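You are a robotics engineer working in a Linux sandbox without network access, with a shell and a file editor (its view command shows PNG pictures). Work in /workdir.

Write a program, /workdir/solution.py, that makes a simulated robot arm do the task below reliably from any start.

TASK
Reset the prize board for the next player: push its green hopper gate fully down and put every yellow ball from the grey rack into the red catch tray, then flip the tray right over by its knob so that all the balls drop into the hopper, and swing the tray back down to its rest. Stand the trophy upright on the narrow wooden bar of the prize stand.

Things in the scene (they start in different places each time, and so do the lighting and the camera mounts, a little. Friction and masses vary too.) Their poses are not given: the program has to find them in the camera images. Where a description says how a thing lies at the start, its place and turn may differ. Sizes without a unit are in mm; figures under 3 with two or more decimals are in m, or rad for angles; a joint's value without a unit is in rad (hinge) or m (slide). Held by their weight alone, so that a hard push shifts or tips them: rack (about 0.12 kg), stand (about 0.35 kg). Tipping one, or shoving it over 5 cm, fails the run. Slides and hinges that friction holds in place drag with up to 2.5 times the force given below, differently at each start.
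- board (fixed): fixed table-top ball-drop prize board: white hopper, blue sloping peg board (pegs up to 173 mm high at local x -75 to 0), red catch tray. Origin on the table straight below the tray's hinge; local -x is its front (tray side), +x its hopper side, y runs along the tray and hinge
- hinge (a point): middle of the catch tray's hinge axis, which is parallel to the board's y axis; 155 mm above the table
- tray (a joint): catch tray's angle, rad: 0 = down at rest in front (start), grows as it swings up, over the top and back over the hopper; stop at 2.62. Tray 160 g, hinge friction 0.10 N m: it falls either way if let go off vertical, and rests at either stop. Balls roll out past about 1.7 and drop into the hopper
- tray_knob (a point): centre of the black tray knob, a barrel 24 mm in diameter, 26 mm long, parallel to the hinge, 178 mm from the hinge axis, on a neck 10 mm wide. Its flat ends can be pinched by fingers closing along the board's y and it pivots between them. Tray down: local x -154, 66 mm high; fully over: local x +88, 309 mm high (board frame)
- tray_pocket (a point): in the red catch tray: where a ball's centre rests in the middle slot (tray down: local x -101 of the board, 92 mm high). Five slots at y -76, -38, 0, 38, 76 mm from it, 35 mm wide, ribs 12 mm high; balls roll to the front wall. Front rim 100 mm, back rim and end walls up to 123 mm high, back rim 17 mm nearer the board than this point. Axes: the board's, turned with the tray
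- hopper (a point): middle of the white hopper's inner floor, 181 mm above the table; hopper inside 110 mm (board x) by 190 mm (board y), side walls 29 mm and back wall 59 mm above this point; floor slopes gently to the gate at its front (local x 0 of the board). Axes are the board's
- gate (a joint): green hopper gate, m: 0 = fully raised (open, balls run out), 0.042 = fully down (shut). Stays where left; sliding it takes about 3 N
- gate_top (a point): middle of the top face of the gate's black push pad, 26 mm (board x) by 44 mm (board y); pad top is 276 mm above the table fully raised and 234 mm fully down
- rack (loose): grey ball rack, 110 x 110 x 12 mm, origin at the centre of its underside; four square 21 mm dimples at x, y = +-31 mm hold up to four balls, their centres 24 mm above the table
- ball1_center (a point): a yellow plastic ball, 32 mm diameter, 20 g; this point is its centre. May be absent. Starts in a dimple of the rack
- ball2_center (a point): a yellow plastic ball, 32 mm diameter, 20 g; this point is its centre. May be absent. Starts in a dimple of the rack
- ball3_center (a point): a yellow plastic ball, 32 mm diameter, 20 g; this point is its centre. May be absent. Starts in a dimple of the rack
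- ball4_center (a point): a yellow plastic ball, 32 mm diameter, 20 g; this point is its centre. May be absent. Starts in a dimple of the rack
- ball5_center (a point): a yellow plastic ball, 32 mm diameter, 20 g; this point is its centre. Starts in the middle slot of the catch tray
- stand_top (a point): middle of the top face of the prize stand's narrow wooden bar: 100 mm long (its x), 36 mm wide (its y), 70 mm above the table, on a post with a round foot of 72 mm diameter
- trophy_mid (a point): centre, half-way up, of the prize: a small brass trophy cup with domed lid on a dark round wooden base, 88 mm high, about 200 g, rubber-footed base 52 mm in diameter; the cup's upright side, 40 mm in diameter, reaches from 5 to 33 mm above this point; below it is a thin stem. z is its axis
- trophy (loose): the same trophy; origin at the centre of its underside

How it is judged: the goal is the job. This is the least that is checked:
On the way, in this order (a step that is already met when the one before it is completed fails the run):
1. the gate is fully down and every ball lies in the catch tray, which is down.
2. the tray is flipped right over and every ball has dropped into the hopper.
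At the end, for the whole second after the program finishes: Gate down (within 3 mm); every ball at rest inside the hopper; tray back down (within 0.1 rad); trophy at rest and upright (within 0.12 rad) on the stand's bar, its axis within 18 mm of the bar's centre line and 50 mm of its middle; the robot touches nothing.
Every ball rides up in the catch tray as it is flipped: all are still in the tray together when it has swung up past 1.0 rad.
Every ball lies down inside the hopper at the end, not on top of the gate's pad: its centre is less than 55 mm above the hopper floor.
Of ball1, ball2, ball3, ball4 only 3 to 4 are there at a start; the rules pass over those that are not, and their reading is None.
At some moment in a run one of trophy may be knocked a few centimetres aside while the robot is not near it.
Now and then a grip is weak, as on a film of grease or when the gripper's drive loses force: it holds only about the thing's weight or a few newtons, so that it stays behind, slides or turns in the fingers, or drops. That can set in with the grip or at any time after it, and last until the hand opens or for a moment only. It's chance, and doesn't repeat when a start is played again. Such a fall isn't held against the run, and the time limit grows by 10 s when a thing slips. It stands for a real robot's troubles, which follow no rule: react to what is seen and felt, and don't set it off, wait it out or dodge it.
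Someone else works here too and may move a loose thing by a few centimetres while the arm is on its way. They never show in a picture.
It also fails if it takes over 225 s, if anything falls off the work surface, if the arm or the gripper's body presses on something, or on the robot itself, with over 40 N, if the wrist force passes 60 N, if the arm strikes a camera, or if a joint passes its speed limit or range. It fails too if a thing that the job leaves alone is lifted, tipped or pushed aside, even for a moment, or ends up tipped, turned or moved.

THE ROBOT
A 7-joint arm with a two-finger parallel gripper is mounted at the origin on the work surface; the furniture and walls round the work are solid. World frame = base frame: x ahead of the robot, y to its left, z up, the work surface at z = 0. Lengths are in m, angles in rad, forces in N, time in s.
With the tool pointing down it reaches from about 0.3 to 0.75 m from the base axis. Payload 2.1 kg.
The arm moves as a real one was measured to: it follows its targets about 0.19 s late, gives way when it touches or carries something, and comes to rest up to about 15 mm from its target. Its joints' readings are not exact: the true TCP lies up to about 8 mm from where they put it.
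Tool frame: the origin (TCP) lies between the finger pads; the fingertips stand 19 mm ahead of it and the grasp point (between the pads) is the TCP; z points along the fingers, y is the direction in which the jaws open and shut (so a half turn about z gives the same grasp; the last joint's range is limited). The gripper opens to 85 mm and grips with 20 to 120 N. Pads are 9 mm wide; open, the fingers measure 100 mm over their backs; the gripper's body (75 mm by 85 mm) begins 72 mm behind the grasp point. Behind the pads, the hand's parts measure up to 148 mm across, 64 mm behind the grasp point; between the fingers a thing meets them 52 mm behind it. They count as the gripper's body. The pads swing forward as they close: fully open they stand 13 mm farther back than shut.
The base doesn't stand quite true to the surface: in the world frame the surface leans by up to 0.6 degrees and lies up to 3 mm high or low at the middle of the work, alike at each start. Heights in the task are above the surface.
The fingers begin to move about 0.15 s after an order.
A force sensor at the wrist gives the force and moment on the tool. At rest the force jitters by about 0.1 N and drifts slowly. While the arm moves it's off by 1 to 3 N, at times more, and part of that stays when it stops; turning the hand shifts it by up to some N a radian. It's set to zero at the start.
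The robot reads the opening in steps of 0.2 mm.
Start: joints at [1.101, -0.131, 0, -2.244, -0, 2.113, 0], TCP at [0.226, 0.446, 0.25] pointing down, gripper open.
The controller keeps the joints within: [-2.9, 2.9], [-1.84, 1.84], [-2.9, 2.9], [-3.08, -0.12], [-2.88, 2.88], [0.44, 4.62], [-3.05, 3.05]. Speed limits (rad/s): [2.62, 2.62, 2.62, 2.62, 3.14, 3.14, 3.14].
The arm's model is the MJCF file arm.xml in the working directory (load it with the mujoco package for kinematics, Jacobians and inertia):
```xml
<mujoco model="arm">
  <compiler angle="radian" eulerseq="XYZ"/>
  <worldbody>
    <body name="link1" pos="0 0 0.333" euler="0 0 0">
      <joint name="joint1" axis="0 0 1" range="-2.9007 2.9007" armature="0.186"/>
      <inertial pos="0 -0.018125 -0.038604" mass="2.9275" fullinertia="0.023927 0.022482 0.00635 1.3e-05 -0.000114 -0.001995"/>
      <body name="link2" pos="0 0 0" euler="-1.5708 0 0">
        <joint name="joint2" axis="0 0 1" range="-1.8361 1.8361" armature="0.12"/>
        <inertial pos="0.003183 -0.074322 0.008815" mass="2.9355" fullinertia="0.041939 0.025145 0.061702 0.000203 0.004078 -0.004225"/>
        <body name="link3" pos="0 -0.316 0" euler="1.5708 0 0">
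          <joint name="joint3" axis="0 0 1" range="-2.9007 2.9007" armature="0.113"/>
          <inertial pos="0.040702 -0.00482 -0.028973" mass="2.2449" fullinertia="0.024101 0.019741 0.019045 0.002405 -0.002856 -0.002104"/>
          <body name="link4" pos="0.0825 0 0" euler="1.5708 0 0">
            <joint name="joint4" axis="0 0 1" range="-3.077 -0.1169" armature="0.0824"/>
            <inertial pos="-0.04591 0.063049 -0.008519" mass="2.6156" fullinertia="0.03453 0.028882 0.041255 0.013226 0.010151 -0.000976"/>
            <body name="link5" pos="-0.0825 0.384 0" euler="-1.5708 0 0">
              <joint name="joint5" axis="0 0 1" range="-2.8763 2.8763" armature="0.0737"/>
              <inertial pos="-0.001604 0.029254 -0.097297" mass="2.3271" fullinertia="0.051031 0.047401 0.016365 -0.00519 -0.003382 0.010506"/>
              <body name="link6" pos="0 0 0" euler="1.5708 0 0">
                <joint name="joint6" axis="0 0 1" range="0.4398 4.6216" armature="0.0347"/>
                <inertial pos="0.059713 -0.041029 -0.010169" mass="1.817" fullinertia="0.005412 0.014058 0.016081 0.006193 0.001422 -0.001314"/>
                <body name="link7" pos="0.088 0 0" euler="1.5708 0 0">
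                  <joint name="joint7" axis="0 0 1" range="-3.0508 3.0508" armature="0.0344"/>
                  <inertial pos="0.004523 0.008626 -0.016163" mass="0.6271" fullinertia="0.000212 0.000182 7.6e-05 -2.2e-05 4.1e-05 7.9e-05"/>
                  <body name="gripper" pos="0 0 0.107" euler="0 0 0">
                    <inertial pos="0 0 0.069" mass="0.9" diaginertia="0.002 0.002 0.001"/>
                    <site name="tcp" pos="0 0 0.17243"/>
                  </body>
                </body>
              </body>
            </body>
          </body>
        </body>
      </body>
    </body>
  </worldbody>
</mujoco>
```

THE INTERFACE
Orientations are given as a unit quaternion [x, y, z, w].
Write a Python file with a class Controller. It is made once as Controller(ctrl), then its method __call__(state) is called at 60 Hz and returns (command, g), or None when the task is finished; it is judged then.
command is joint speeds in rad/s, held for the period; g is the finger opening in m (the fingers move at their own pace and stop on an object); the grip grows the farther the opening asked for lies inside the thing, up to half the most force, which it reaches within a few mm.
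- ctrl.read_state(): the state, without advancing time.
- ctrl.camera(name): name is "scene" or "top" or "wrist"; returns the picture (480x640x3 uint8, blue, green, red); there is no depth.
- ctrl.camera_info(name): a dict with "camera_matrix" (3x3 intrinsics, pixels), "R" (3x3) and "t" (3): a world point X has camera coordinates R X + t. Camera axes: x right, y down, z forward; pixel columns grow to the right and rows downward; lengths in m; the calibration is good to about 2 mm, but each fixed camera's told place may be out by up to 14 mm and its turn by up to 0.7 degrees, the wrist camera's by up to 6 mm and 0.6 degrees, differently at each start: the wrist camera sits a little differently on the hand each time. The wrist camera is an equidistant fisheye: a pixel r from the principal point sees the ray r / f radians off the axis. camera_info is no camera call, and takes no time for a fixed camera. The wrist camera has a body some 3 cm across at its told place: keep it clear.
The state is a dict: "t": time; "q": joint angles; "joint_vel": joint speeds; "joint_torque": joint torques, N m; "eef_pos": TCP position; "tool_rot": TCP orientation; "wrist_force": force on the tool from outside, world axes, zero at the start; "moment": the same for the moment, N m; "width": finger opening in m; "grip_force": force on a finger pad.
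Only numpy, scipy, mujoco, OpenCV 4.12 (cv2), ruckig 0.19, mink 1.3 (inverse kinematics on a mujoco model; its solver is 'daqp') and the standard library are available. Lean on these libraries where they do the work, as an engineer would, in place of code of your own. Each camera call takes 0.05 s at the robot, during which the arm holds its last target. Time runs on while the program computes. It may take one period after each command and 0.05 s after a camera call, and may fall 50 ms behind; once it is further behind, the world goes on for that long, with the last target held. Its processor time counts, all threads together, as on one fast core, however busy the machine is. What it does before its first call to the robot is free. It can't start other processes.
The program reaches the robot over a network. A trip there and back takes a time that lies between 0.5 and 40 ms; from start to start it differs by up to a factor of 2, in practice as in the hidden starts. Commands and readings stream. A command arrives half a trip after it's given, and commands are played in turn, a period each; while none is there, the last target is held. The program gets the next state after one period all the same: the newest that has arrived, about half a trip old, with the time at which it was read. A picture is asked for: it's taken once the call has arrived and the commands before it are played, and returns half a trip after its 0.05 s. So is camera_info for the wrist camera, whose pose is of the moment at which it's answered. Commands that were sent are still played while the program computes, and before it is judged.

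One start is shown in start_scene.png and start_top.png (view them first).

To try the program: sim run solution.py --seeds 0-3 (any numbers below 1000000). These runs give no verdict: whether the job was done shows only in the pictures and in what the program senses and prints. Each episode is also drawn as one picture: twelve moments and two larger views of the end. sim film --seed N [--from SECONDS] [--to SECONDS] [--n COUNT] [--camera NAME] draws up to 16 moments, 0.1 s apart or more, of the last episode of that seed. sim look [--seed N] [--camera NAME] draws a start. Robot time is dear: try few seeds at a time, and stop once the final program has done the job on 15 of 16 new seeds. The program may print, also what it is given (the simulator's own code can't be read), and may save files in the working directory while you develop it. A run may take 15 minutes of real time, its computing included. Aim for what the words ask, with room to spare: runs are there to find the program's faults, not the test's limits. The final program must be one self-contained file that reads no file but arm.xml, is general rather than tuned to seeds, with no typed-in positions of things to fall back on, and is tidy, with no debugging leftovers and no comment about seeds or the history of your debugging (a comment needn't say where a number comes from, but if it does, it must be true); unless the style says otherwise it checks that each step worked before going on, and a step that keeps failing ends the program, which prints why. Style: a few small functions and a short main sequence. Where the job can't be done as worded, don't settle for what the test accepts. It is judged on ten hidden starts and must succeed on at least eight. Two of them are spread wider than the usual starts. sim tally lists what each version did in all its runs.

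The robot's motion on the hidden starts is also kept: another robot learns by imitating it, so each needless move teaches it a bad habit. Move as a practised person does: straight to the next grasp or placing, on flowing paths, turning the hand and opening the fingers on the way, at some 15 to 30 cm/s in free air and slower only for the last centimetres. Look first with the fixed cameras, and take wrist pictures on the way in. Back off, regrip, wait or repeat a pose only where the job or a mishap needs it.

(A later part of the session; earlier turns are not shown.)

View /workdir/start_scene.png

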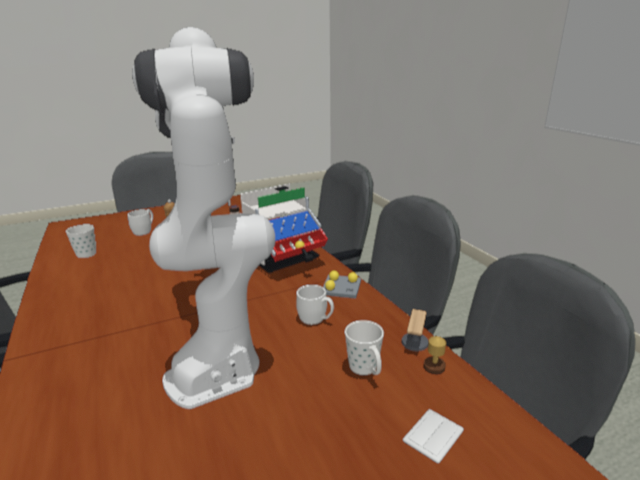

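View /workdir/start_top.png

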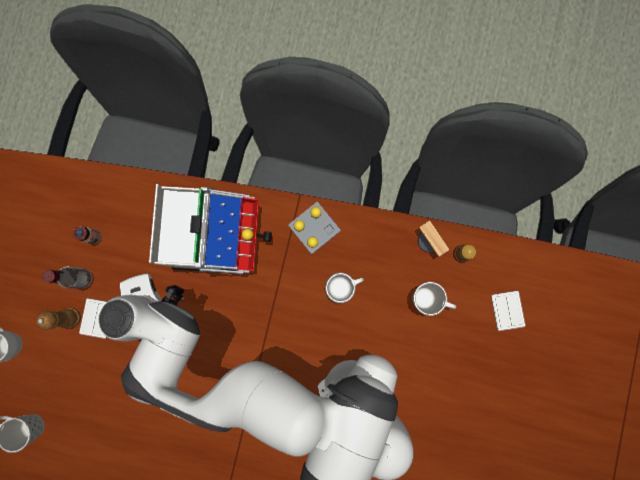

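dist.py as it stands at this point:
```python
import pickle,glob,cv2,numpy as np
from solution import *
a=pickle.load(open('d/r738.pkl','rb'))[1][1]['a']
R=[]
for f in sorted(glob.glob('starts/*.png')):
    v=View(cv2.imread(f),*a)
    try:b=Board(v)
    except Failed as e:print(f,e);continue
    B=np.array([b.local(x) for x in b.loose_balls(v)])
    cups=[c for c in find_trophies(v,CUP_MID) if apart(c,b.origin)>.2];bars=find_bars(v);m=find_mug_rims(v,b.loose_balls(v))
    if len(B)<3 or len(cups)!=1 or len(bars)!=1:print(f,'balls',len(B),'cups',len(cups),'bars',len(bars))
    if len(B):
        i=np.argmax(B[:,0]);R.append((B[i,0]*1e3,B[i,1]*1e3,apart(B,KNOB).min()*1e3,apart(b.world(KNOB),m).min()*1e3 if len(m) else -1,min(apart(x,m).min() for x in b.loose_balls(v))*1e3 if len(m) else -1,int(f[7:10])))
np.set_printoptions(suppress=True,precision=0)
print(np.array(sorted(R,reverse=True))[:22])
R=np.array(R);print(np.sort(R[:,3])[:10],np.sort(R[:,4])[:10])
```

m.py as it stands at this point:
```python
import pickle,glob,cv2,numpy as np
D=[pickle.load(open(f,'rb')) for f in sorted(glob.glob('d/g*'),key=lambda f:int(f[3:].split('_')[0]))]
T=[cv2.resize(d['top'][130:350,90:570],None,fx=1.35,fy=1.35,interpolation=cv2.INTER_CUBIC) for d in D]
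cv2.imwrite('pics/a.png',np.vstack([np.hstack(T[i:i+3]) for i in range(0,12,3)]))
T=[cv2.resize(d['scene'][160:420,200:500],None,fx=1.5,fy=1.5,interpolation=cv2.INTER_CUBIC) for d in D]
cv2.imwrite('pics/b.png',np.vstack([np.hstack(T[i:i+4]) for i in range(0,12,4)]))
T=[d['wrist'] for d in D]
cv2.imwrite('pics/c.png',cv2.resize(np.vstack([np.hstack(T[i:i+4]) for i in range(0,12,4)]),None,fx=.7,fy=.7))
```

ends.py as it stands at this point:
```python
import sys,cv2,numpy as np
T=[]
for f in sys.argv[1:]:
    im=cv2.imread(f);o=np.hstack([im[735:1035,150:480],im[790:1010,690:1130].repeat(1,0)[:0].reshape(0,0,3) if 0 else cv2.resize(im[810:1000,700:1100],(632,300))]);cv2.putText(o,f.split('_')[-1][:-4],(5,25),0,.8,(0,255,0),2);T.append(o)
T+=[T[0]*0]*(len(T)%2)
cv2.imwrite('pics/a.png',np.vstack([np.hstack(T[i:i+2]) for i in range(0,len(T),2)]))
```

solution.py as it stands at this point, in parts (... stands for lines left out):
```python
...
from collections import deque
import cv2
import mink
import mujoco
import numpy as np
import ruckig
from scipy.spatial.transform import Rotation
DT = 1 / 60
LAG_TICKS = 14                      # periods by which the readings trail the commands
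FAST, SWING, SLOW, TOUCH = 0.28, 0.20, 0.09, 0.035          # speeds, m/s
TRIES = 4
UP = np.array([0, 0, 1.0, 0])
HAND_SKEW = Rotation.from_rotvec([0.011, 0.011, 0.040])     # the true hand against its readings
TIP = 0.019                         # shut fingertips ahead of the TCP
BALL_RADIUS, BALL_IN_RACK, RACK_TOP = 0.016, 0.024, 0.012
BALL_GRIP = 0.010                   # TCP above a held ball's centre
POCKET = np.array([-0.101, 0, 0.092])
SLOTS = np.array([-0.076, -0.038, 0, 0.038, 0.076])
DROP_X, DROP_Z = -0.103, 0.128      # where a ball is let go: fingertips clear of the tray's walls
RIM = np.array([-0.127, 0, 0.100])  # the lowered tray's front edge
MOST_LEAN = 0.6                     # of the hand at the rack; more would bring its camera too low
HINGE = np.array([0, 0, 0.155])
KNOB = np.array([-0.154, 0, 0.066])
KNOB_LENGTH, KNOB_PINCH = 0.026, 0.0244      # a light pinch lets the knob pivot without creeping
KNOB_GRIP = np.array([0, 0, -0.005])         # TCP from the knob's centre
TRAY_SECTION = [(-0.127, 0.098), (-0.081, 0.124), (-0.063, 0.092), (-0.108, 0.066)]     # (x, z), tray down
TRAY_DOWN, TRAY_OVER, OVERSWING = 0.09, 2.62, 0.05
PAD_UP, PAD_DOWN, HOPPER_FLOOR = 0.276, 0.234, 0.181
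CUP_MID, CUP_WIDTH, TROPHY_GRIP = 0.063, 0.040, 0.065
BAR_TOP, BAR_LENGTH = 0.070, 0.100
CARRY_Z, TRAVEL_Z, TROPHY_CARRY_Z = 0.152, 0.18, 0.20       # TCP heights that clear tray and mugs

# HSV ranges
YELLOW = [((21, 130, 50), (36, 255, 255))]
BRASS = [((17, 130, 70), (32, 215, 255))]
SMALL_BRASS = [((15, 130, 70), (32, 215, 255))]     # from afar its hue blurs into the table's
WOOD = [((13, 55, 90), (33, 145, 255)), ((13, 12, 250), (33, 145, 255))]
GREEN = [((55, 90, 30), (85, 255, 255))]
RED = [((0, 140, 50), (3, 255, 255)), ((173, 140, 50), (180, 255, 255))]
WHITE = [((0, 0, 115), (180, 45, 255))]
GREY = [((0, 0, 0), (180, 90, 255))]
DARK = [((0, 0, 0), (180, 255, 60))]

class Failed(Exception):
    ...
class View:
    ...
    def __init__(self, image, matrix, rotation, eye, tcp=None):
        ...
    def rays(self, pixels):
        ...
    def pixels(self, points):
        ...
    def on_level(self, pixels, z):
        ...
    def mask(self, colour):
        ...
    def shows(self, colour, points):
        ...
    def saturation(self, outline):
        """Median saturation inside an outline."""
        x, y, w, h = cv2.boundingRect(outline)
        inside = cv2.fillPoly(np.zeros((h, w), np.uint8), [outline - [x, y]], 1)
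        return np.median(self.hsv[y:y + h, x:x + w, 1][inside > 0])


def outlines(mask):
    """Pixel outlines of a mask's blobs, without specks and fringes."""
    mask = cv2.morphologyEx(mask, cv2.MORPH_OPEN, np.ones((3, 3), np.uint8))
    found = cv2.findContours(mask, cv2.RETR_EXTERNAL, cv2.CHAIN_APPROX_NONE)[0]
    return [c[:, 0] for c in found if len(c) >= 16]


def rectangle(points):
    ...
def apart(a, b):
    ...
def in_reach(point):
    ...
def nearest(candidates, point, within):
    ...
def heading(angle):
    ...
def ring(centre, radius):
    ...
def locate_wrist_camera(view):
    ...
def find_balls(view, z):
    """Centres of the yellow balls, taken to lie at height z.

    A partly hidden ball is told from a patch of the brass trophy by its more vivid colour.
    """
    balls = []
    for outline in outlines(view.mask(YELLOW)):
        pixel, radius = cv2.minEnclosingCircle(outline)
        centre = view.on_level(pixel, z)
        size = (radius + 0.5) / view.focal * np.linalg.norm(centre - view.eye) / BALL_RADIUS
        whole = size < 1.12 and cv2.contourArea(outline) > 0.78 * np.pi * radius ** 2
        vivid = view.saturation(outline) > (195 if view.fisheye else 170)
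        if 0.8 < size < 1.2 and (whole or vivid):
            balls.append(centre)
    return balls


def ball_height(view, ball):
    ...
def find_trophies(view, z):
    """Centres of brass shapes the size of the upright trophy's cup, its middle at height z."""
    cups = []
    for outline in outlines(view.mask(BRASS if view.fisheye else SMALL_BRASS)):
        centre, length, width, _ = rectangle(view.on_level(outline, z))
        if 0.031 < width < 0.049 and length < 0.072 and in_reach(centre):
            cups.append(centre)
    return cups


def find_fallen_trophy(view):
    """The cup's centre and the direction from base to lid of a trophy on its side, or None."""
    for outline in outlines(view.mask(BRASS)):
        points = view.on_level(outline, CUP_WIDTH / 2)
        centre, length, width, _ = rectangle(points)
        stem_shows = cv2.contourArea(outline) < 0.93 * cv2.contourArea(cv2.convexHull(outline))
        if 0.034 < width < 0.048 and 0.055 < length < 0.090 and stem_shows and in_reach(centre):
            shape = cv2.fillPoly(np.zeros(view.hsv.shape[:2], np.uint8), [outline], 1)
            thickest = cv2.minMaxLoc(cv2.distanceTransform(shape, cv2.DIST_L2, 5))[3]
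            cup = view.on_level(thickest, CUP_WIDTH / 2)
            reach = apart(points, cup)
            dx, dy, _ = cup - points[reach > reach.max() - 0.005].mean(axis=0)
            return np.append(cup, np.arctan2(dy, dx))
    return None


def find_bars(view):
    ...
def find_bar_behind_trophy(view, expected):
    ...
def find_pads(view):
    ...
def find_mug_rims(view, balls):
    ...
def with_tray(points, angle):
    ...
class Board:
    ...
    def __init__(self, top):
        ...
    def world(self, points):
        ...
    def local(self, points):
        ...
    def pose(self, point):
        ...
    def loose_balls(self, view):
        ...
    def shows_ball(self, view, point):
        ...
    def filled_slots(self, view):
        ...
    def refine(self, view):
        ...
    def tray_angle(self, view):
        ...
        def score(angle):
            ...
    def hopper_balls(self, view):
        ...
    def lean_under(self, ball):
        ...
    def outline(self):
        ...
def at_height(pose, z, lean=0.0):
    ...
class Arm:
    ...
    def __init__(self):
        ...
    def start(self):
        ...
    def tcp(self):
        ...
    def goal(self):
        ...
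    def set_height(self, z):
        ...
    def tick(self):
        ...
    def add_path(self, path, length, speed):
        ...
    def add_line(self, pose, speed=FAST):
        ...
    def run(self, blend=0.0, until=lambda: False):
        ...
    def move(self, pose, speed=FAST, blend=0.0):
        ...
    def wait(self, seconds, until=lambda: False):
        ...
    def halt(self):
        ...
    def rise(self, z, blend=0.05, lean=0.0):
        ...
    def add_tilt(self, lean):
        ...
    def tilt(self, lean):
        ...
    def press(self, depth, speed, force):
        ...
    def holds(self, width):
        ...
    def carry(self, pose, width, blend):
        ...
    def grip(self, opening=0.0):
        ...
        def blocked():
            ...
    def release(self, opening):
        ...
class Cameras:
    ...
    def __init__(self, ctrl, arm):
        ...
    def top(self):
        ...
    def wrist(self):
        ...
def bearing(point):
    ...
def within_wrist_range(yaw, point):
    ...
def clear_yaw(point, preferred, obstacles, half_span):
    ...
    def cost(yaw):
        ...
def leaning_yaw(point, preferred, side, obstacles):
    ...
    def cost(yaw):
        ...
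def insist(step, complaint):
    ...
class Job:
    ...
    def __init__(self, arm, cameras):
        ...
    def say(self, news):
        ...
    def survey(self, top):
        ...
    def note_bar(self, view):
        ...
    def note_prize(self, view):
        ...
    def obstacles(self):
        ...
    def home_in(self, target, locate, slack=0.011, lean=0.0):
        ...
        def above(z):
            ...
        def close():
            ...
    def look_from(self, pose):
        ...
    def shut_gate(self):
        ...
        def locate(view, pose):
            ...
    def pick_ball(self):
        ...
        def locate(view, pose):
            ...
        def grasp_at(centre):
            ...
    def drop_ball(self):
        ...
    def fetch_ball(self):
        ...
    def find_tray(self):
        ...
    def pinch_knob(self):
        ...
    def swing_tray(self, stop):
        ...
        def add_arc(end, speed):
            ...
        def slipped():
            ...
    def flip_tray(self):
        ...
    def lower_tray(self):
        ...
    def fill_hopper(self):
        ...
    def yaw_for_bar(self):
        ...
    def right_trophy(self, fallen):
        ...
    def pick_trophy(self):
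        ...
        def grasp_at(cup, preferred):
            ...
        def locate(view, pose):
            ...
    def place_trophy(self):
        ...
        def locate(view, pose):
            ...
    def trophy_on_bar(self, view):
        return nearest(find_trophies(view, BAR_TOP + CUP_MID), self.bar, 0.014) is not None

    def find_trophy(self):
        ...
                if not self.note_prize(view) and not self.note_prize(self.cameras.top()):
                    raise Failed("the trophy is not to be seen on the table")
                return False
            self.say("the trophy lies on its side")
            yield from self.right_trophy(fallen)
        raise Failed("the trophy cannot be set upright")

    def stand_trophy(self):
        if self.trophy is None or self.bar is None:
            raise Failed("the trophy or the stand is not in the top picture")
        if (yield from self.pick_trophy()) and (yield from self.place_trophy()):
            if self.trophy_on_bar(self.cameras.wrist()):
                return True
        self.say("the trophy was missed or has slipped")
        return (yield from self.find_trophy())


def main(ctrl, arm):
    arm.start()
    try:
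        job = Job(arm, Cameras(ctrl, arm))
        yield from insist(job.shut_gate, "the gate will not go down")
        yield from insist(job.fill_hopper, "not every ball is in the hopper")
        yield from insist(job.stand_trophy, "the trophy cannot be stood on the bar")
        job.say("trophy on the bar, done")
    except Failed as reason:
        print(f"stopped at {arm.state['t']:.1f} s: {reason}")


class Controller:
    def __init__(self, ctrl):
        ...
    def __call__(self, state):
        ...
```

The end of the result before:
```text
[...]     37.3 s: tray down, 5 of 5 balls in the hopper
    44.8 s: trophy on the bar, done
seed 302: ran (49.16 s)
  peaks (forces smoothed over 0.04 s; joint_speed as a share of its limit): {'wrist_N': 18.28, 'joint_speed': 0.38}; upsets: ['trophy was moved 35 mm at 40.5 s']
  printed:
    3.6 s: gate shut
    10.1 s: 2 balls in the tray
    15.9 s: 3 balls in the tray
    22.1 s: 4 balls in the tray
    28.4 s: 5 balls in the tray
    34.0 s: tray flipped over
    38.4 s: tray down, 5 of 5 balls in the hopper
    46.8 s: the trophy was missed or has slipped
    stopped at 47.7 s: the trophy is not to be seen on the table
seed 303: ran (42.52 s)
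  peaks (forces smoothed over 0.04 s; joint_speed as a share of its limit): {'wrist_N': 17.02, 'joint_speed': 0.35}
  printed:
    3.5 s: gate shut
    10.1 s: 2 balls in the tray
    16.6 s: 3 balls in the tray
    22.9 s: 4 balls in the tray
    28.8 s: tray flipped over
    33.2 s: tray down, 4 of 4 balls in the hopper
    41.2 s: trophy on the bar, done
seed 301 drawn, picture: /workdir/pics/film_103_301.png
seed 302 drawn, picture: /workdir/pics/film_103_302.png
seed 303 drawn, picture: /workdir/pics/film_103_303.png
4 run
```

```bash
cd /workdir && f=$(sim look --seed 300 --camera top | sed 's/picture: //'); mv $f starts/300.png; python - <<'E'
import pickle,cv2,numpy as np
from solution import *
L,P=pickle.load(open('d/r738.pkl','rb'))
a=P[1]['a'];im=cv2.imread('starts/300.png');v=View(im,*a)
for o in outlines(v.mask(YELLOW)):
    px,r=cv2.minEnclosingCircle(o);c=v.on_level(px,.092);print(px,c,(r+.5)/v.focal*np.linalg.norm(c-v.eye)/BALL_RADIUS,cv2.contourArea(o)/np.pi/r/r,v.saturation(o))
g=v.on_level(cv2.findNonZero(v.mask(GREEN))[:,0],.26);print(len(g),np.median(g,0))
cv2.imwrite('pics/b.png',cv2.resize(im[120:380,100:600],None,fx=3,fy=3))
E
```

View /workdir/pics/b.png

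View /workdir/pics/film_103_302.png

```text
(246.7413787841797, 249.94827270507812) [0.41087932 0.27353208 0.092     ] 0.6845286844267594 0.7329683615300874 168.0
(353.6428527832031, 241.0) [ 0.4333165  -0.02239755  0.092     ] 0.917482057381657 0.8308904753431609 187.5
(330.03192138671875, 222.6702117919922) [0.48509348 0.04240188 0.092     ] 0.9180769232135694 0.848765610156455 188.0
(351.19232177734375, 220.1923065185547) [ 0.49153676 -0.01644997  0.092     ] 0.9108677544244317 0.8035064403727133 184.0
107 [0.39087074 0.36941661 0.26      ]
```

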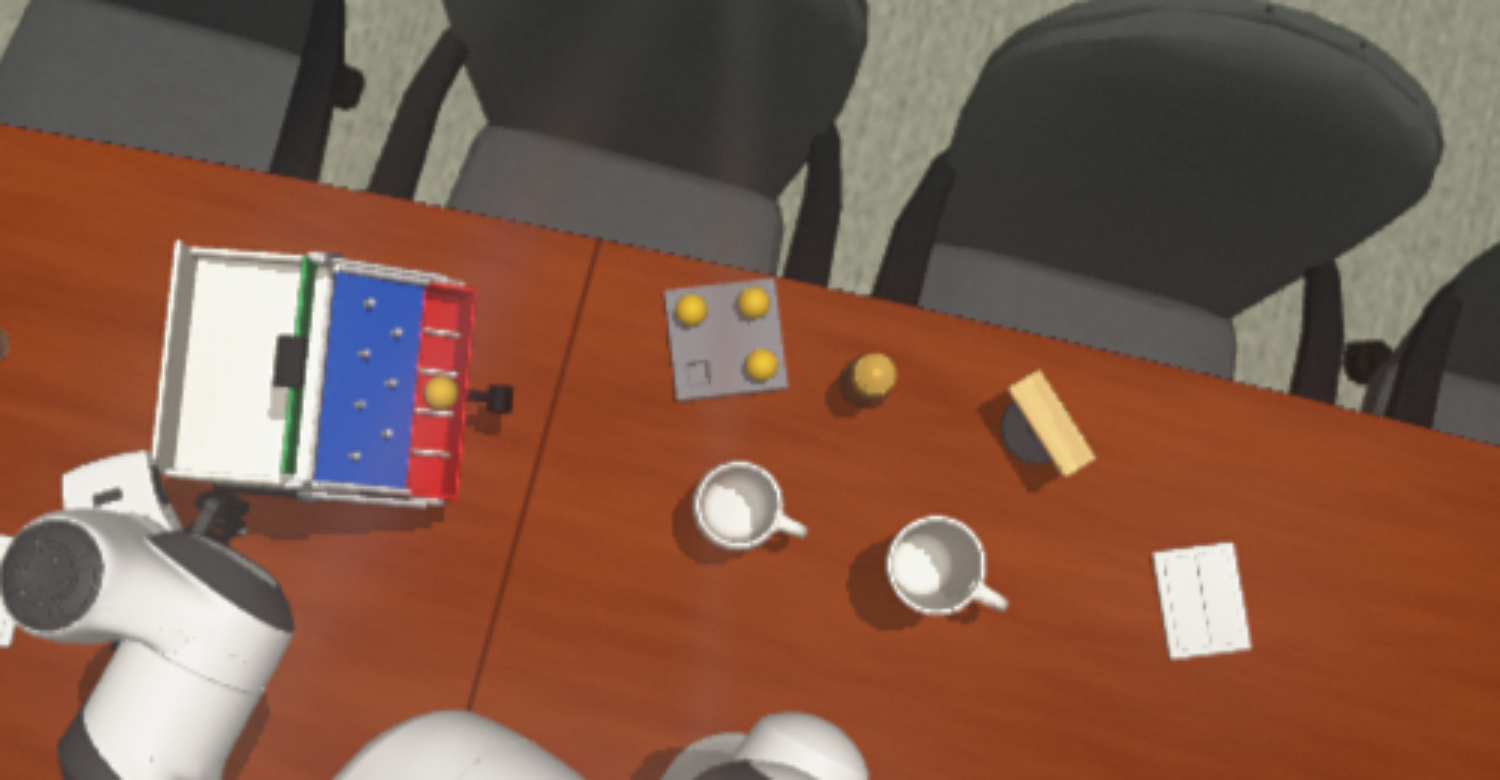

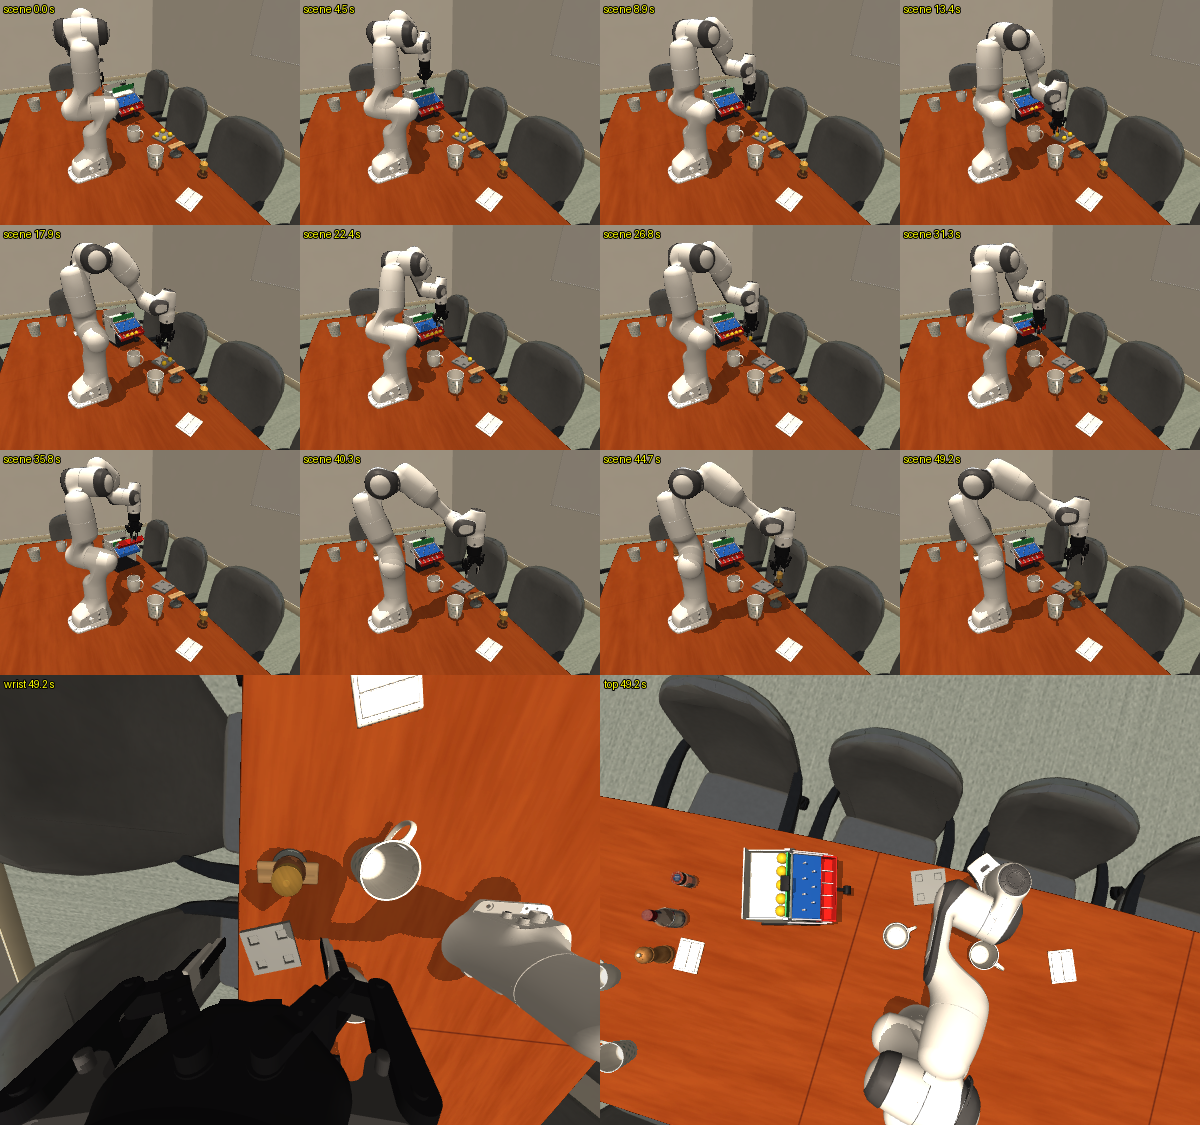

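```bash
cd /workdir && cat solution.py tail.py > dev.py; sim run dev.py --seeds 302 | tail -8; cat > wb.py <<'E'
import pickle,glob,cv2,numpy as np
from solution import *
np.set_printoptions(precision=2,suppress=True,linewidth=200)
a=pickle.load(open('d/r738.pkl','rb'))[1][1]['a']
def cast(im,smax=70,vmin=150):
    h=cv2.cvtColor(im,cv2.COLOR_BGR2HSV);m=cv2.inRange(h,(0,0,vmin),(180,smax,245))>0
    c=im[m].mean(0);return c/c[1],m.sum(),c[1]
def blobs(v):
    out=[]
    for o in outlines(v.mask([((15,130,70),(36,255,255))])):
        c,l,w,_=rectangle(v.on_level(o,.04))
        if in_reach(c) and l<.06 and w>.02:
            m=cv2.erode(cv2.fillPoly(np.zeros((480,640),np.uint8),[o],1),np.ones((3,3)))>0
            out.append((w,*np.median(v.hsv[m],axis=0)))
    return np.array(out)
R=[]
for f in sorted(glob.glob('starts/*.png')):
    im=cv2.imread(f);c,n,g=cast(im);B=blobs(View(im,*a));t=B[:,0]>.0355
    R.append((c[0],c[2],g,*B[~t,1:].min(0),*(B[t,1:][0] if t.any() else [0]*3),int(f[7:10])))
R=np.array(R);print(R[np.argsort(R[:,1]/R[:,0])][::-1][[0,1,2,3,4,5,6,10,20,30,40,50,57,58,59,60]])
for f in sorted(glob.glob('d/r*.pkl')):
    L,P=pickle.load(open(f,'rb'))
    if len(P[1]['a'])==4: continue
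    print(f,cast(P[1]['im'])[0],[cast(P[i]['im'],70,100)[0][[0,2]] for i in (0,2,3,5)])
E
python wb.py
```

```text
       41.7 pick_trophy h=59 [3.5 2.3 0. ]
       44.4 place_trophy h=46 None
       44.7 place_trophy h=48 [ -6.3 -10.6   0. ]
    46.8 s: the trophy was missed or has slipped
    47.7 s: trophy on the bar, done
    d/r2293.pkl table 3.4
seed 302 drawn, picture: /workdir/pics/film_104_302.png
1 run
[[  0.9    1.02 177.27  23.   191.   225.    20.   161.   196.   229.  ]
 [  0.91   1.02 171.91  23.   181.   230.    18.   158.   183.   220.  ]
 [  0.92   1.01 171.89  26.   189.   237.5   20.   157.   199.   259.  ]
 [  0.93   1.01 201.12  23.   188.5  226.    18.   166.   179.5  226.  ]
 [  0.94   1.02 203.82  24.   199.   193.5   19.   164.   157.   241.  ]
 [  0.95   1.03 206.97  24.   182.   216.    19.   162.   200.   224.  ]
 [  0.95   1.02 192.78  21.   168.   215.    20.   155.   195.   300.  ]
 [  0.94   1.01 187.19  23.   185.   218.5   19.   155.   176.   254.  ]
 [  0.97   1.02 205.82  25.   193.   227.    18.   166.   184.   210.  ]
 [  0.97   1.01 195.94  25.   191.   237.    20.   156.   191.   236.  ]
 [  0.98   1.   205.11  25.   193.   205.    19.   160.   182.   207.  ]
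 [  1.     1.01 203.96  22.   181.   159.    19.   157.   186.   248.  ]
 [  0.99   0.99 204.99  25.   192.5  202.    19.   156.   199.   218.  ]
 [  1.     1.   208.78  26.   190.   226.    20.   156.   194.   252.  ]
 [  1.     1.   203.32  25.   195.   147.    20.   153.   134.   258.  ]
 [  1.     0.99 208.1   26.   193.   216.    20.   156.   184.   240.  ]]
d/r1053.pkl [0.97 1.   1.02] [array([0.95, 1.01]), array([0.93, 1.01]), array([0.93, 1.  ]), array([0.95, 1.01])]
d/r2293.pkl [0.99 1.   1.  ] [array([0.93, 1.03]), array([0.97, 0.99]), array([0.94, 0.98]), array([0.93, 1.  ])]
d/r2566.pkl [0.96 1.   1.02] [array([0.91, 1.01]), array([0.92, 0.99]), array([0.88, 0.99]), array([0.9 , 0.99])]
d/r2848.pkl [0.96 1.   1.  ] [array([0.97, 0.98]), array([0.94, 0.98]), array([0.95, 0.98]), array([0.94, 0.98])]
d/r2986.pkl [0.98 1.   0.99] [array([0.95, 1.01]), array([0.94, 0.99]), array([0.94, 0.99]), array([0.93, 1.01])]
d/r3306.pkl [0.96 1.   1.01] [array([0.98, 1.02]), array([0.94, 1.01]), array([0.94, 1.01]), array([0.96, 1.  ])]
d/r3425.pkl [0.97 1.   1.  ] [array([0.95, 1.  ]), array([0.94, 0.99]), array([0.94, 0.98]), array([0.96, 0.99])]
d/r3474.pkl [0.99 1.   1.  ] [array([0.93, 1.01]), array([0.93, 0.99]), array([0.94, 0.99]), array([0.94, 0.99])]
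d/r3937.pkl [0.97 1.   1.02] [array([0.95, 1.01]), array([0.91, 1.01]), array([0.91, 1.01]), array([0.92, 1.02])]
d/r4411.pkl [0.99 1.   1.01] [array([0.97, 1.01]), array([0.97, 0.99]), array([0.96, 0.99]), array([0.94, 1.  ])]
d/r471.pkl [0.97 1.   1.  ] [array([0.98, 1.  ]), array([0.95, 0.99]), array([0.95, 0.99]), array([0.93, 0.99])]
d/r5012.pkl [0.92 1.   1.01] [array([0.93, 0.99]), array([0.92, 0.99]), array([0.93, 1.  ]), array([0.92, 1.02])]
d/r508.pkl [1.01 1.   1.01] [array([0.98, 0.99]), array([0.96, 0.99]), array([0.95, 0.98]), array([0.97, 0.97])]
d/r5308.pkl [0.99 1.   1.  ] [array([0.95, 0.98]), array([0.93, 0.99]), array([0.93, 0.99]), array([0.96, 0.99])]
d/r5321.pkl [0.98 1.   0.99] [array([0.91, 1.02]), array([0.93, 0.99]), array([0.92, 0.99]), array([0.96, 1.01])]
d/r5400.pkl [0.96 1.   1.02] [array([0.95, 1.04]), array([0.92, 1.04]), array([0.9 , 1.03]), array([0.91, 1.02])]
d/r5925.pkl [0.97 1.   1.01] [array([0.98, 1.01]), array([0.95, 1.  ]), array([0.95, 1.  ]), array([0.95, 1.  ])]
d/r6028.pkl [0.91 1.   1.02] [array([0.95, 1.03]), array([0.95, 1.02]), array([0.93, 1.02]), array([0.95, 1.02])]
d/r6099.pkl [0.97 1.   1.01] [array([0.93, 0.99]), array([0.91, 0.99]), array([0.89, 0.99]), array([0.93, 1.  ])]
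d/r6624.pkl [0.99 1.   1.  ] [array([0.93, 1.01]), array([0.93, 0.99]), array([0.94, 0.99]), array([0.94, 0.99])]
d/r6821.pkl [0.95 1.   0.99] [array([0.99, 1.01]), array([0.94, 0.99]), array([0.94, 0.99]), array([0.95, 0.99])]
d/r738.pkl [0.91 1.   1.  ] [array([0.95, 1.02]), array([0.94, 1.  ]), array([0.92, 1.  ]), array([0.93, 1.01])]
d/r832.pkl [1.01 1.   1.01] [array([0.98, 0.99]), array([0.96, 0.99]), array([0.95, 0.98]), array([0.97, 0.97])]
d/r9238.pkl [0.98 1.   0.99] [array([0.97, 1.  ]), array([0.95, 0.99]), array([0.95, 0.99]), array([0.95, 1.  ])]
d/r9278.pkl [0.98 1.   1.  ] [array([0.96, 1.02]), array([0.96, 0.99]), array([0.95, 0.99]), array([0.95, 1.  ])]
d/r9808.pkl [0.93 1.   1.01] [array([0.93, 1.01]), array([0.9, 1. ]), array([0.9, 1. ]), array([0.92, 1.01])]
d/r9860.pkl [0.98 1.   0.99] [array([0.97, 1.  ]), array([0.95, 0.99]), array([0.95, 0.99]), array([0.97, 1.  ])]
d/r9902.pkl [0.98 1.   0.99] [array([0.95, 1.  ]), array([0.92, 0.98]), array([0.93, 0.98]), array([0.94, 1.01])]
```

```bash
cd /workdir && cat > top2.py <<'E'
import pickle,glob,cv2,numpy as np
from solution import *
np.set_printoptions(precision=2,suppress=True,linewidth=200)
a=pickle.load(open('d/r738.pkl','rb'))[1][1]['a']
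tops=[View(cv2.imread(f),*a) for f in sorted(glob.glob('starts/*.png'))];T=[]
for f in sorted(glob.glob('d/r*.pkl')):
    L,P=pickle.load(open(f,'rb'))
    if len(P[1]['a'])<4: tops.append(View(P[1]['im'],*P[1]['a']))
    for i,p in enumerate(P):
        if p['who']=='stand_trophy' or (p['who']=='look_from' and P[i-1]['who']=='stand_trophy'):
            v=View(p['im'],*p['a']);im=p['im'].copy()
            cv2.drawContours(im,outlines(v.mask(BRASS)),-1,(255,0,0),1)
            c=v.pixels(np.r_[v.tcp[:2],.12]);im=cv2.getRectSubPix(im,(280,280),(float(c[0]),float(c[1])-20))
            cv2.putText(im,'%s %d'%(f[3:-4],len(find_trophies(v,BAR_TOP+CUP_MID))),(3,18),0,.6,(0,255,0),2);T.append(im)
T+=[T[0]*0]*(-len(T)%6);cv2.imwrite('pics/a.png',np.vstack([np.hstack(T[i:i+6]) for i in range(0,len(T),6)]))
for h in (15,17):
  G={'pocket':[],'rack':[],'trophy':[]}
  for v in tops:
    g=np.median(v.on_level(cv2.findNonZero(v.mask(GREEN))[:,0],.26),0);bl=[]
    for o in outlines(v.mask([((h,130,50),(36,255,255))])):
        px,r=cv2.minEnclosingCircle(o);z=.092 if apart(v.on_level(px,.092),g)<.13 else .024;c=v.on_level(px,z)
        if not in_reach(c):continue
        m=cv2.fillPoly(np.zeros((480,640),np.uint8),[o],1)>0
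        bl.append(((r+.5)/v.focal*np.linalg.norm(c-v.eye)/BALL_RADIUS,cv2.contourArea(o)/np.pi/r/r,*np.median(v.hsv[m],axis=0)[:2],z))
    bl.sort();G['trophy'].append(bl.pop()[:4])
    for b in bl:G['pocket' if b[4]>.05 else 'rack'].append(b[:4])
  for k,x in G.items():print(h,k,len(x),np.percentile(x,[0,3,50,97,100],axis=0).T.round(2).tolist())
E
python top2.py
```

View /workdir/pics/a.png

```text
Traceback (most recent call last):
  File "/workdir/top2.py", line 13, in <module>
    c=v.pixels(np.r_[v.tcp[:2],.12]);im=cv2.getRectSubPix(im,(280,280),(float(c[0]),float(c[1])-20))
                     ~~~~~^^^^
TypeError: 'NoneType' object is not subscriptable
```

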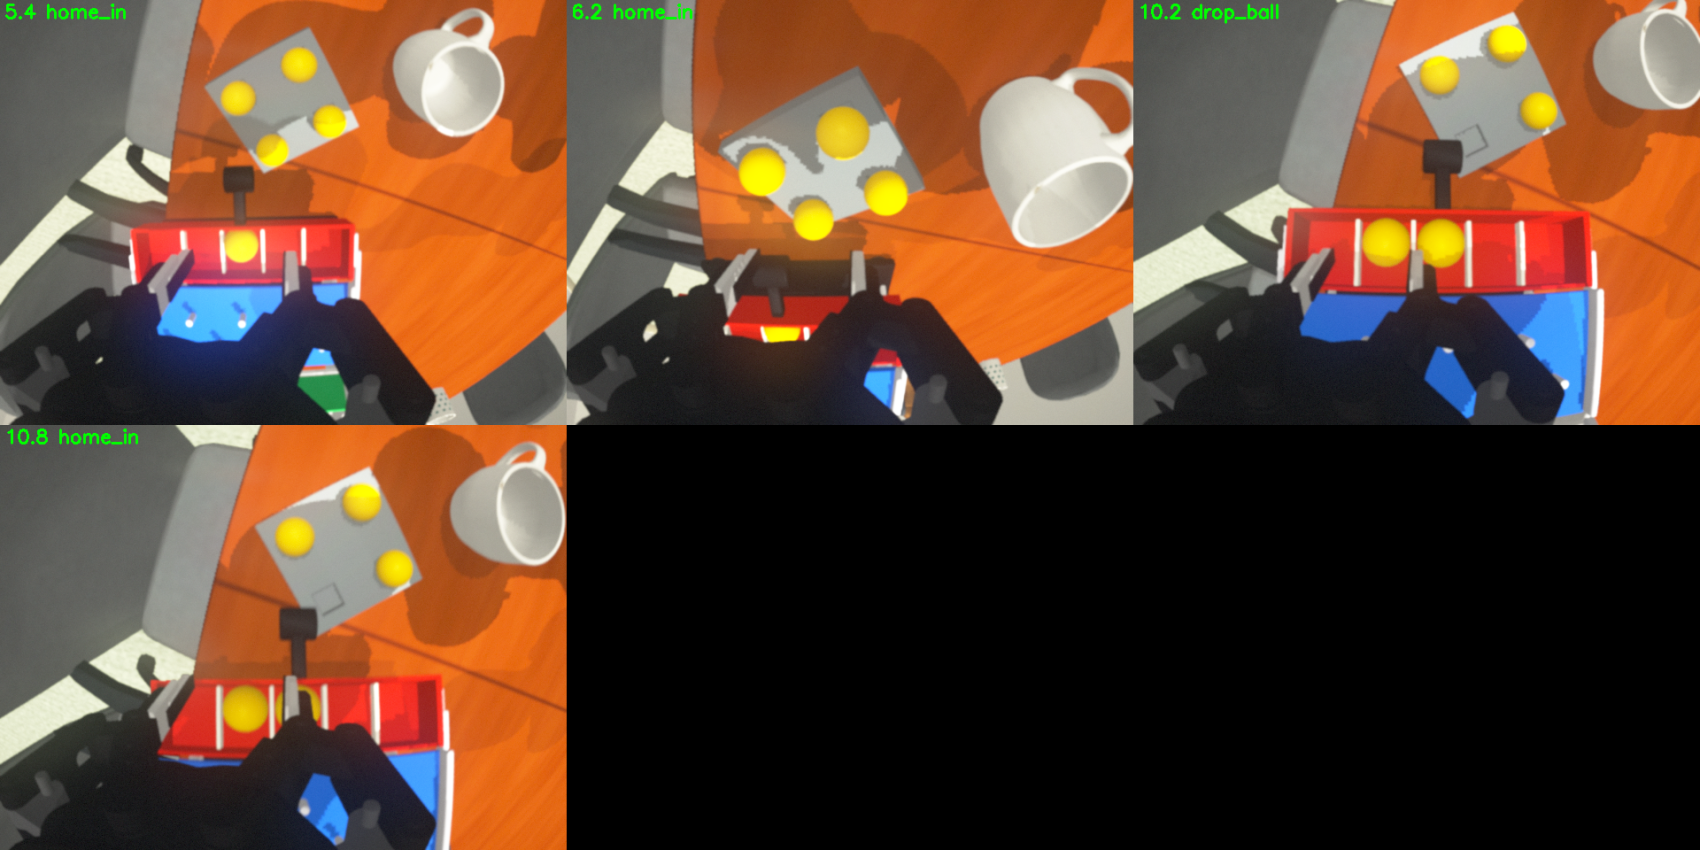

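```bash
cd /workdir && sed -i "s/        if p\['who'\]=='stand_trophy' or (p\['who'\]=='look_from' and P\[i-1\]\['who'\]=='stand_trophy'):/        if len(p['a'])==4 and (p['who']=='stand_trophy' or (p['who']=='look_from' and P[i-1]['who']=='stand_trophy')):/" top2.py && python top2.py
```

View /workdir/pics/a.png

```text
15 pocket 89 [[0.97, 0.99, 1.07, 1.12, 1.15], [0.72, 0.78, 0.83, 0.87, 0.88], [21.0, 22.0, 24.0, 26.0, 26.0], [166.0, 175.64, 193.5, 197.36, 200.0]]
15 rack 313 [[0.9, 0.95, 0.99, 1.04, 1.11], [0.74, 0.79, 0.84, 0.86, 0.89], [22.0, 22.0, 24.0, 26.0, 27.0], [174.0, 180.18, 187.0, 194.64, 197.0]]
15 trophy 89 [[1.44, 1.46, 1.58, 1.69, 1.71], [0.77, 0.78, 0.84, 0.88, 0.88], [18.0, 18.0, 19.0, 20.0, 21.0], [151.0, 153.0, 157.0, 164.72, 168.0]]
17 pocket 89 [[0.93, 0.98, 1.04, 1.08, 1.11], [0.77, 0.78, 0.83, 0.88, 0.89], [21.0, 22.0, 24.0, 26.0, 27.0], [167.0, 176.0, 193.0, 197.0, 200.0]]
17 rack 313 [[0.9, 0.95, 0.99, 1.04, 1.11], [0.74, 0.79, 0.84, 0.86, 0.89], [22.0, 22.0, 24.0, 26.0, 27.0], [174.0, 180.18, 187.0, 194.64, 197.0]]
17 trophy 89 [[1.34, 1.37, 1.49, 1.59, 1.64], [0.75, 0.76, 0.83, 0.87, 0.89], [18.0, 18.0, 19.0, 20.0, 21.0], [151.0, 153.0, 157.0, 164.72, 168.0]]
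```

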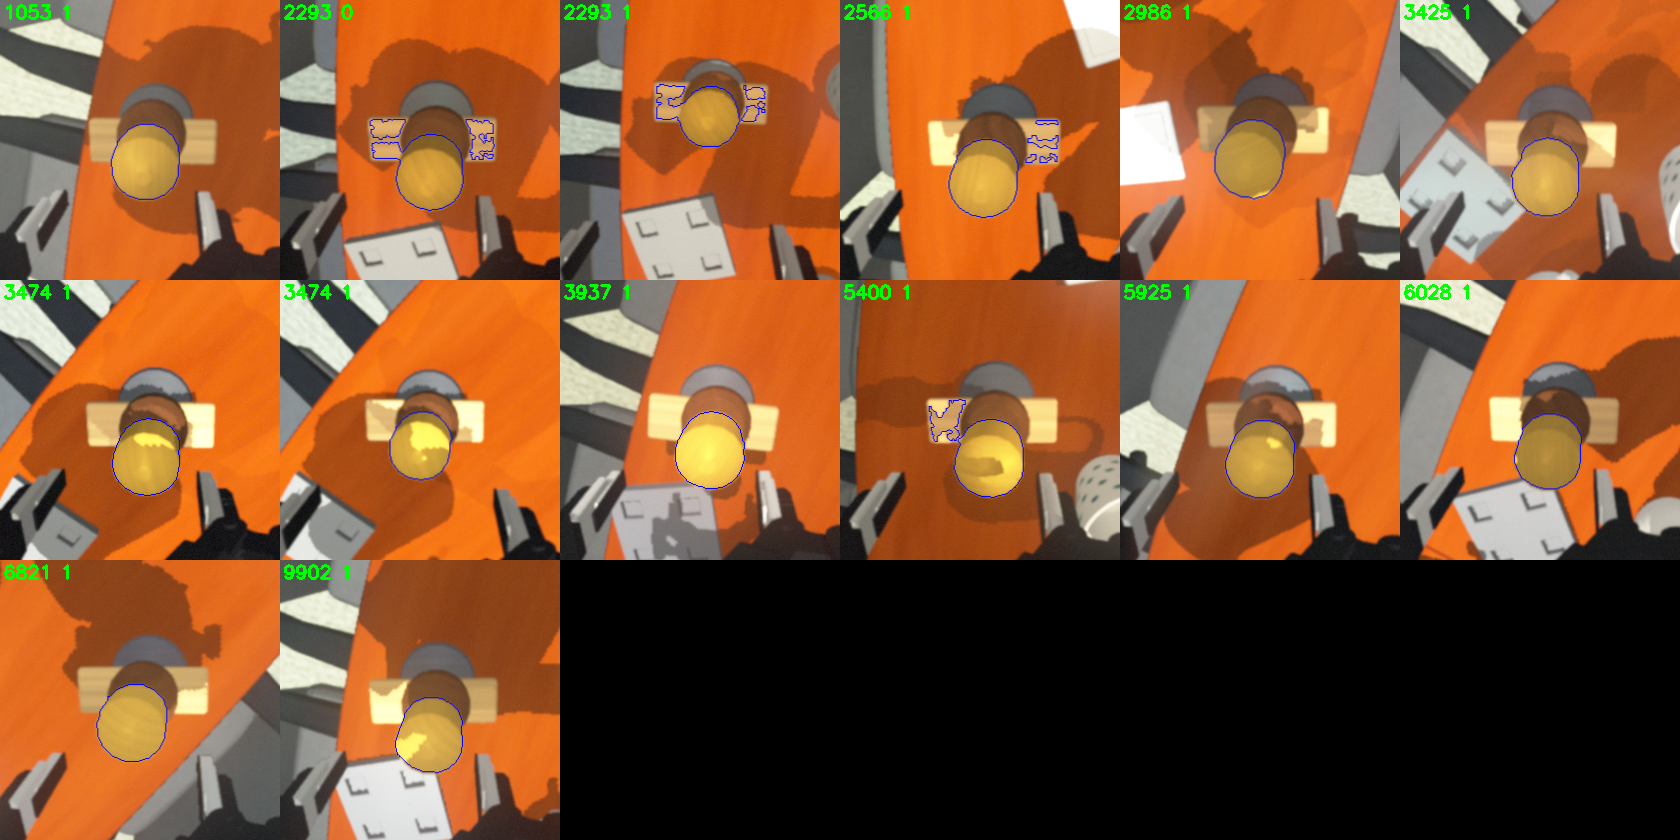

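```bash
cd /workdir && python - <<'E'
s=open('solution.py').read()
def rep(a,b):
    global s
    assert s.count(a)==1,a
    s=s.replace(a,b)
rep('''SMALL_BRASS = [((15, 130, 70), (32, 215, 255))]     # from afar its hue blurs into the table's
''','''YELLOWISH = [((15, 130, 60), (36, 255, 255))]       # balls and brass from afar: only size tells
''')
rep('SMALL_BRASS','YELLOWISH')
rep('''    for outline in outlines(view.mask(YELLOW)):
''','''    colour, least_fill = (YELLOW, 0.78) if view.fisheye else (YELLOWISH, 0.66)
    for outline in outlines(view.mask(colour)):
''')
rep('''        whole = size < 1.12 and cv2.contourArea(outline) > 0.78 * np.pi * radius ** 2
        vivid = view.saturation(outline) > (195 if view.fisheye else 170)
        if 0.8 < size < 1.2 and (whole or vivid):
''','''        whole = cv2.contourArea(outline) > least_fill * np.pi * radius ** 2
        if 0.8 < size < 1.22 and (whole or view.saturation(outline) > 195):
''')
rep('''            shape = cv2.fillPoly(np.zeros(view.hsv.shape[:2], np.uint8), [outline], 1)
            thickest = cv2.minMaxLoc(cv2.distanceTransform(shape, cv2.DIST_L2, 5))[3]
            cup = view.on_level(thickest, CUP_WIDTH / 2)
''','''            cup, _ = view.widest_disc(outline, CUP_WIDTH / 2)
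''')
rep('''        return np.median(self.hsv[y:y + h, x:x + w, 1][inside > 0])
''','''        return np.median(self.hsv[y:y + h, x:x + w, 1][inside > 0])

    def widest_disc(self, outline, z):
        """Centre and diameter of the widest disc inside an outline, taken to lie at height z."""
        x, y, w, h = cv2.boundingRect(outline)
        inside = cv2.fillPoly(np.zeros((h + 2, w + 2), np.uint8), [outline - [x - 1, y - 1]], 1)
        _, radius, _, (u, v) = cv2.minMaxLoc(cv2.distanceTransform(inside, cv2.DIST_L2, 5))
        centre = self.on_level([x - 1 + u, y - 1 + v], z)
        return centre, 2 * radius / self.focal * np.linalg.norm(centre - self.eye)
''')
rep('''        return nearest(find_trophies(view, BAR_TOP + CUP_MID), self.bar, 0.014) is not None
''','''        discs = [view.widest_disc(outline, BAR_TOP + CUP_MID) for outline in outlines(view.mask(BRASS))]
        return any(apart(cup, self.bar) < 0.014 and abs(width - CUP_WIDTH) < 0.007 for cup, width in discs)
''')
open('solution.py','w').write(s)
E
cat > chk.py <<'E'
import pickle,glob,cv2,numpy as np,v2
from solution import *
np.set_printoptions(precision=1,suppress=True,linewidth=200)
a=pickle.load(open('d/r738.pkl','rb'))[1][1]['a']
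tops=[(f,View(cv2.imread(f),*a)) for f in sorted(glob.glob('starts/*.png'))];odd=0;n=0
for f in sorted(glob.glob('d/r*.pkl')):
    L,P=pickle.load(open(f,'rb'))
    if len(P[1]['a'])<4: tops.append((f,View(P[1]['im'],*P[1]['a'])))
    for i,p in enumerate(P[2:],2):
        if len(p['a'])<4: continue
        v=View(p['im'],*p['a'])
        for z in (.024,.092):
            for x in find_balls(v,z):
                n+=1
                px=np.int32(v.pixels(x));h=v.hsv[min(max(px[1],0),479),min(max(px[0],0),639)]
                if h[1]<165 and in_reach(x) and h[2]>100:print('pale',f,i,p['who'],z,h)
        if p['who']=='stand_trophy' or (p['who']=='look_from' and P[i-1]['who']=='stand_trophy'):
            c,w=max((v.widest_disc(o,BAR_TOP+CUP_MID) for o in outlines(v.mask(BRASS))),key=lambda d:d[1])
            k=p['k']
            while L[k]['g']>.03:k-=1
            print(f,p['who'],(c-L[k]['pose'][:3])[:2]*1e3,round(w*1e3,1))
for f,v in tops:
    b=Board(v);l=b.loose_balls(v);c=[c for c in find_trophies(v,CUP_MID) if apart(c,b.origin)>.2]
    if len(l) not in (3,4) or len(c)!=1 or len(find_bars(v))!=1:print('BAD',f,len(l),len(c))
print(len(tops),n)
E
python chk.py
```

```text
pale d/r1053.pkl 18 home_in 0.092 [ 29 134 255]
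pale d/r1053.pkl 19 home_in 0.092 [ 28 142 255]
pale d/r1053.pkl 20 home_in 0.092 [ 28 146 255]
pale d/r1053.pkl 21 home_in 0.092 [ 28 148 254]
d/r1053.pkl stand_trophy [ 1.2 -3.5] 41.9
pale d/r2293.pkl 18 home_in 0.092 [ 30 146 255]
d/r2293.pkl stand_trophy [-0.6  4.4] 41.1
d/r2293.pkl look_from [-2.1  1.7] 41.3
pale d/r2566.pkl 19 home_in 0.092 [ 30 122 255]
d/r2566.pkl stand_trophy [3.4 4.8] 40.6
pale d/r2848.pkl 4 home_in 0.092 [ 30  73 255]
pale d/r2986.pkl 9 look_from 0.092 [ 28 154 255]
d/r2986.pkl stand_trophy [-1.7 -1.4] 41.8
pale d/r3425.pkl 8 home_in 0.024 [ 28 163 249]
pale d/r3425.pkl 11 home_in 0.024 [ 28 161 250]
pale d/r3425.pkl 15 home_in 0.092 [ 27 154 254]
pale d/r3425.pkl 16 home_in 0.092 [ 26 158 254]
d/r3425.pkl stand_trophy [-3.3  2. ] 40.0
pale d/r3436.pkl 11 home_in 0.092 [ 30 119 255]
pale d/r3436.pkl 14 home_in 0.092 [ 30 119 255]
pale d/r3436.pkl 15 fetch_ball 0.092 [ 24 141 184]
pale d/r3436.pkl 19 home_in 0.092 [ 30 125 255]
pale d/r3474.pkl 19 home_in 0.092 [ 30 118 255]
d/r3474.pkl stand_trophy [-3.1  2.7] 41.1
d/r3474.pkl look_from [-3.4  2.2] 41.2
pale d/r3937.pkl 18 home_in 0.092 [ 27 159 255]
pale d/r3937.pkl 19 home_in 0.092 [ 27 158 255]
pale d/r3937.pkl 20 home_in 0.092 [ 27 156 255]
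pale d/r3937.pkl 21 home_in 0.092 [ 28 155 255]
d/r3937.pkl stand_trophy [-2.4 -0.2] 41.4
pale d/r4411.pkl 4 home_in 0.092 [ 30 129 254]
pale d/r5012.pkl 4 home_in 0.092 [ 28 157 255]
pale d/r5012.pkl 5 home_in 0.092 [ 28 152 255]
pale d/r508.pkl 4 home_in 0.092 [ 24 117 174]
d/r5400.pkl stand_trophy [-1.6  5.5] 41.5
pale d/r5925.pkl 26 home_in 0.092 [ 30 120 255]
d/r5925.pkl stand_trophy [2.  6.2] 41.8
pale d/r6028.pkl 15 home_in 0.092 [ 29 144 255]
d/r6028.pkl stand_trophy [-1.5  2.9] 40.0
pale d/r6055.pkl 13 home_in 0.024 [ 70   6 138]
pale d/r6055.pkl 17 fetch_ball 0.092 [ 26 143 208]
pale d/r6055.pkl 21 home_in 0.092 [ 22 162 186]
pale d/r6821.pkl 15 home_in 0.092 [ 26 155 252]
d/r6821.pkl stand_trophy [ 1.5 -3.6] 42.3
pale d/r832.pkl 4 home_in 0.092 [ 60   4 134]
pale d/r9238.pkl 9 look_from 0.092 [ 28 157 255]
d/r9902.pkl stand_trophy [-1.7  5.8] 40.7
89 1436
```

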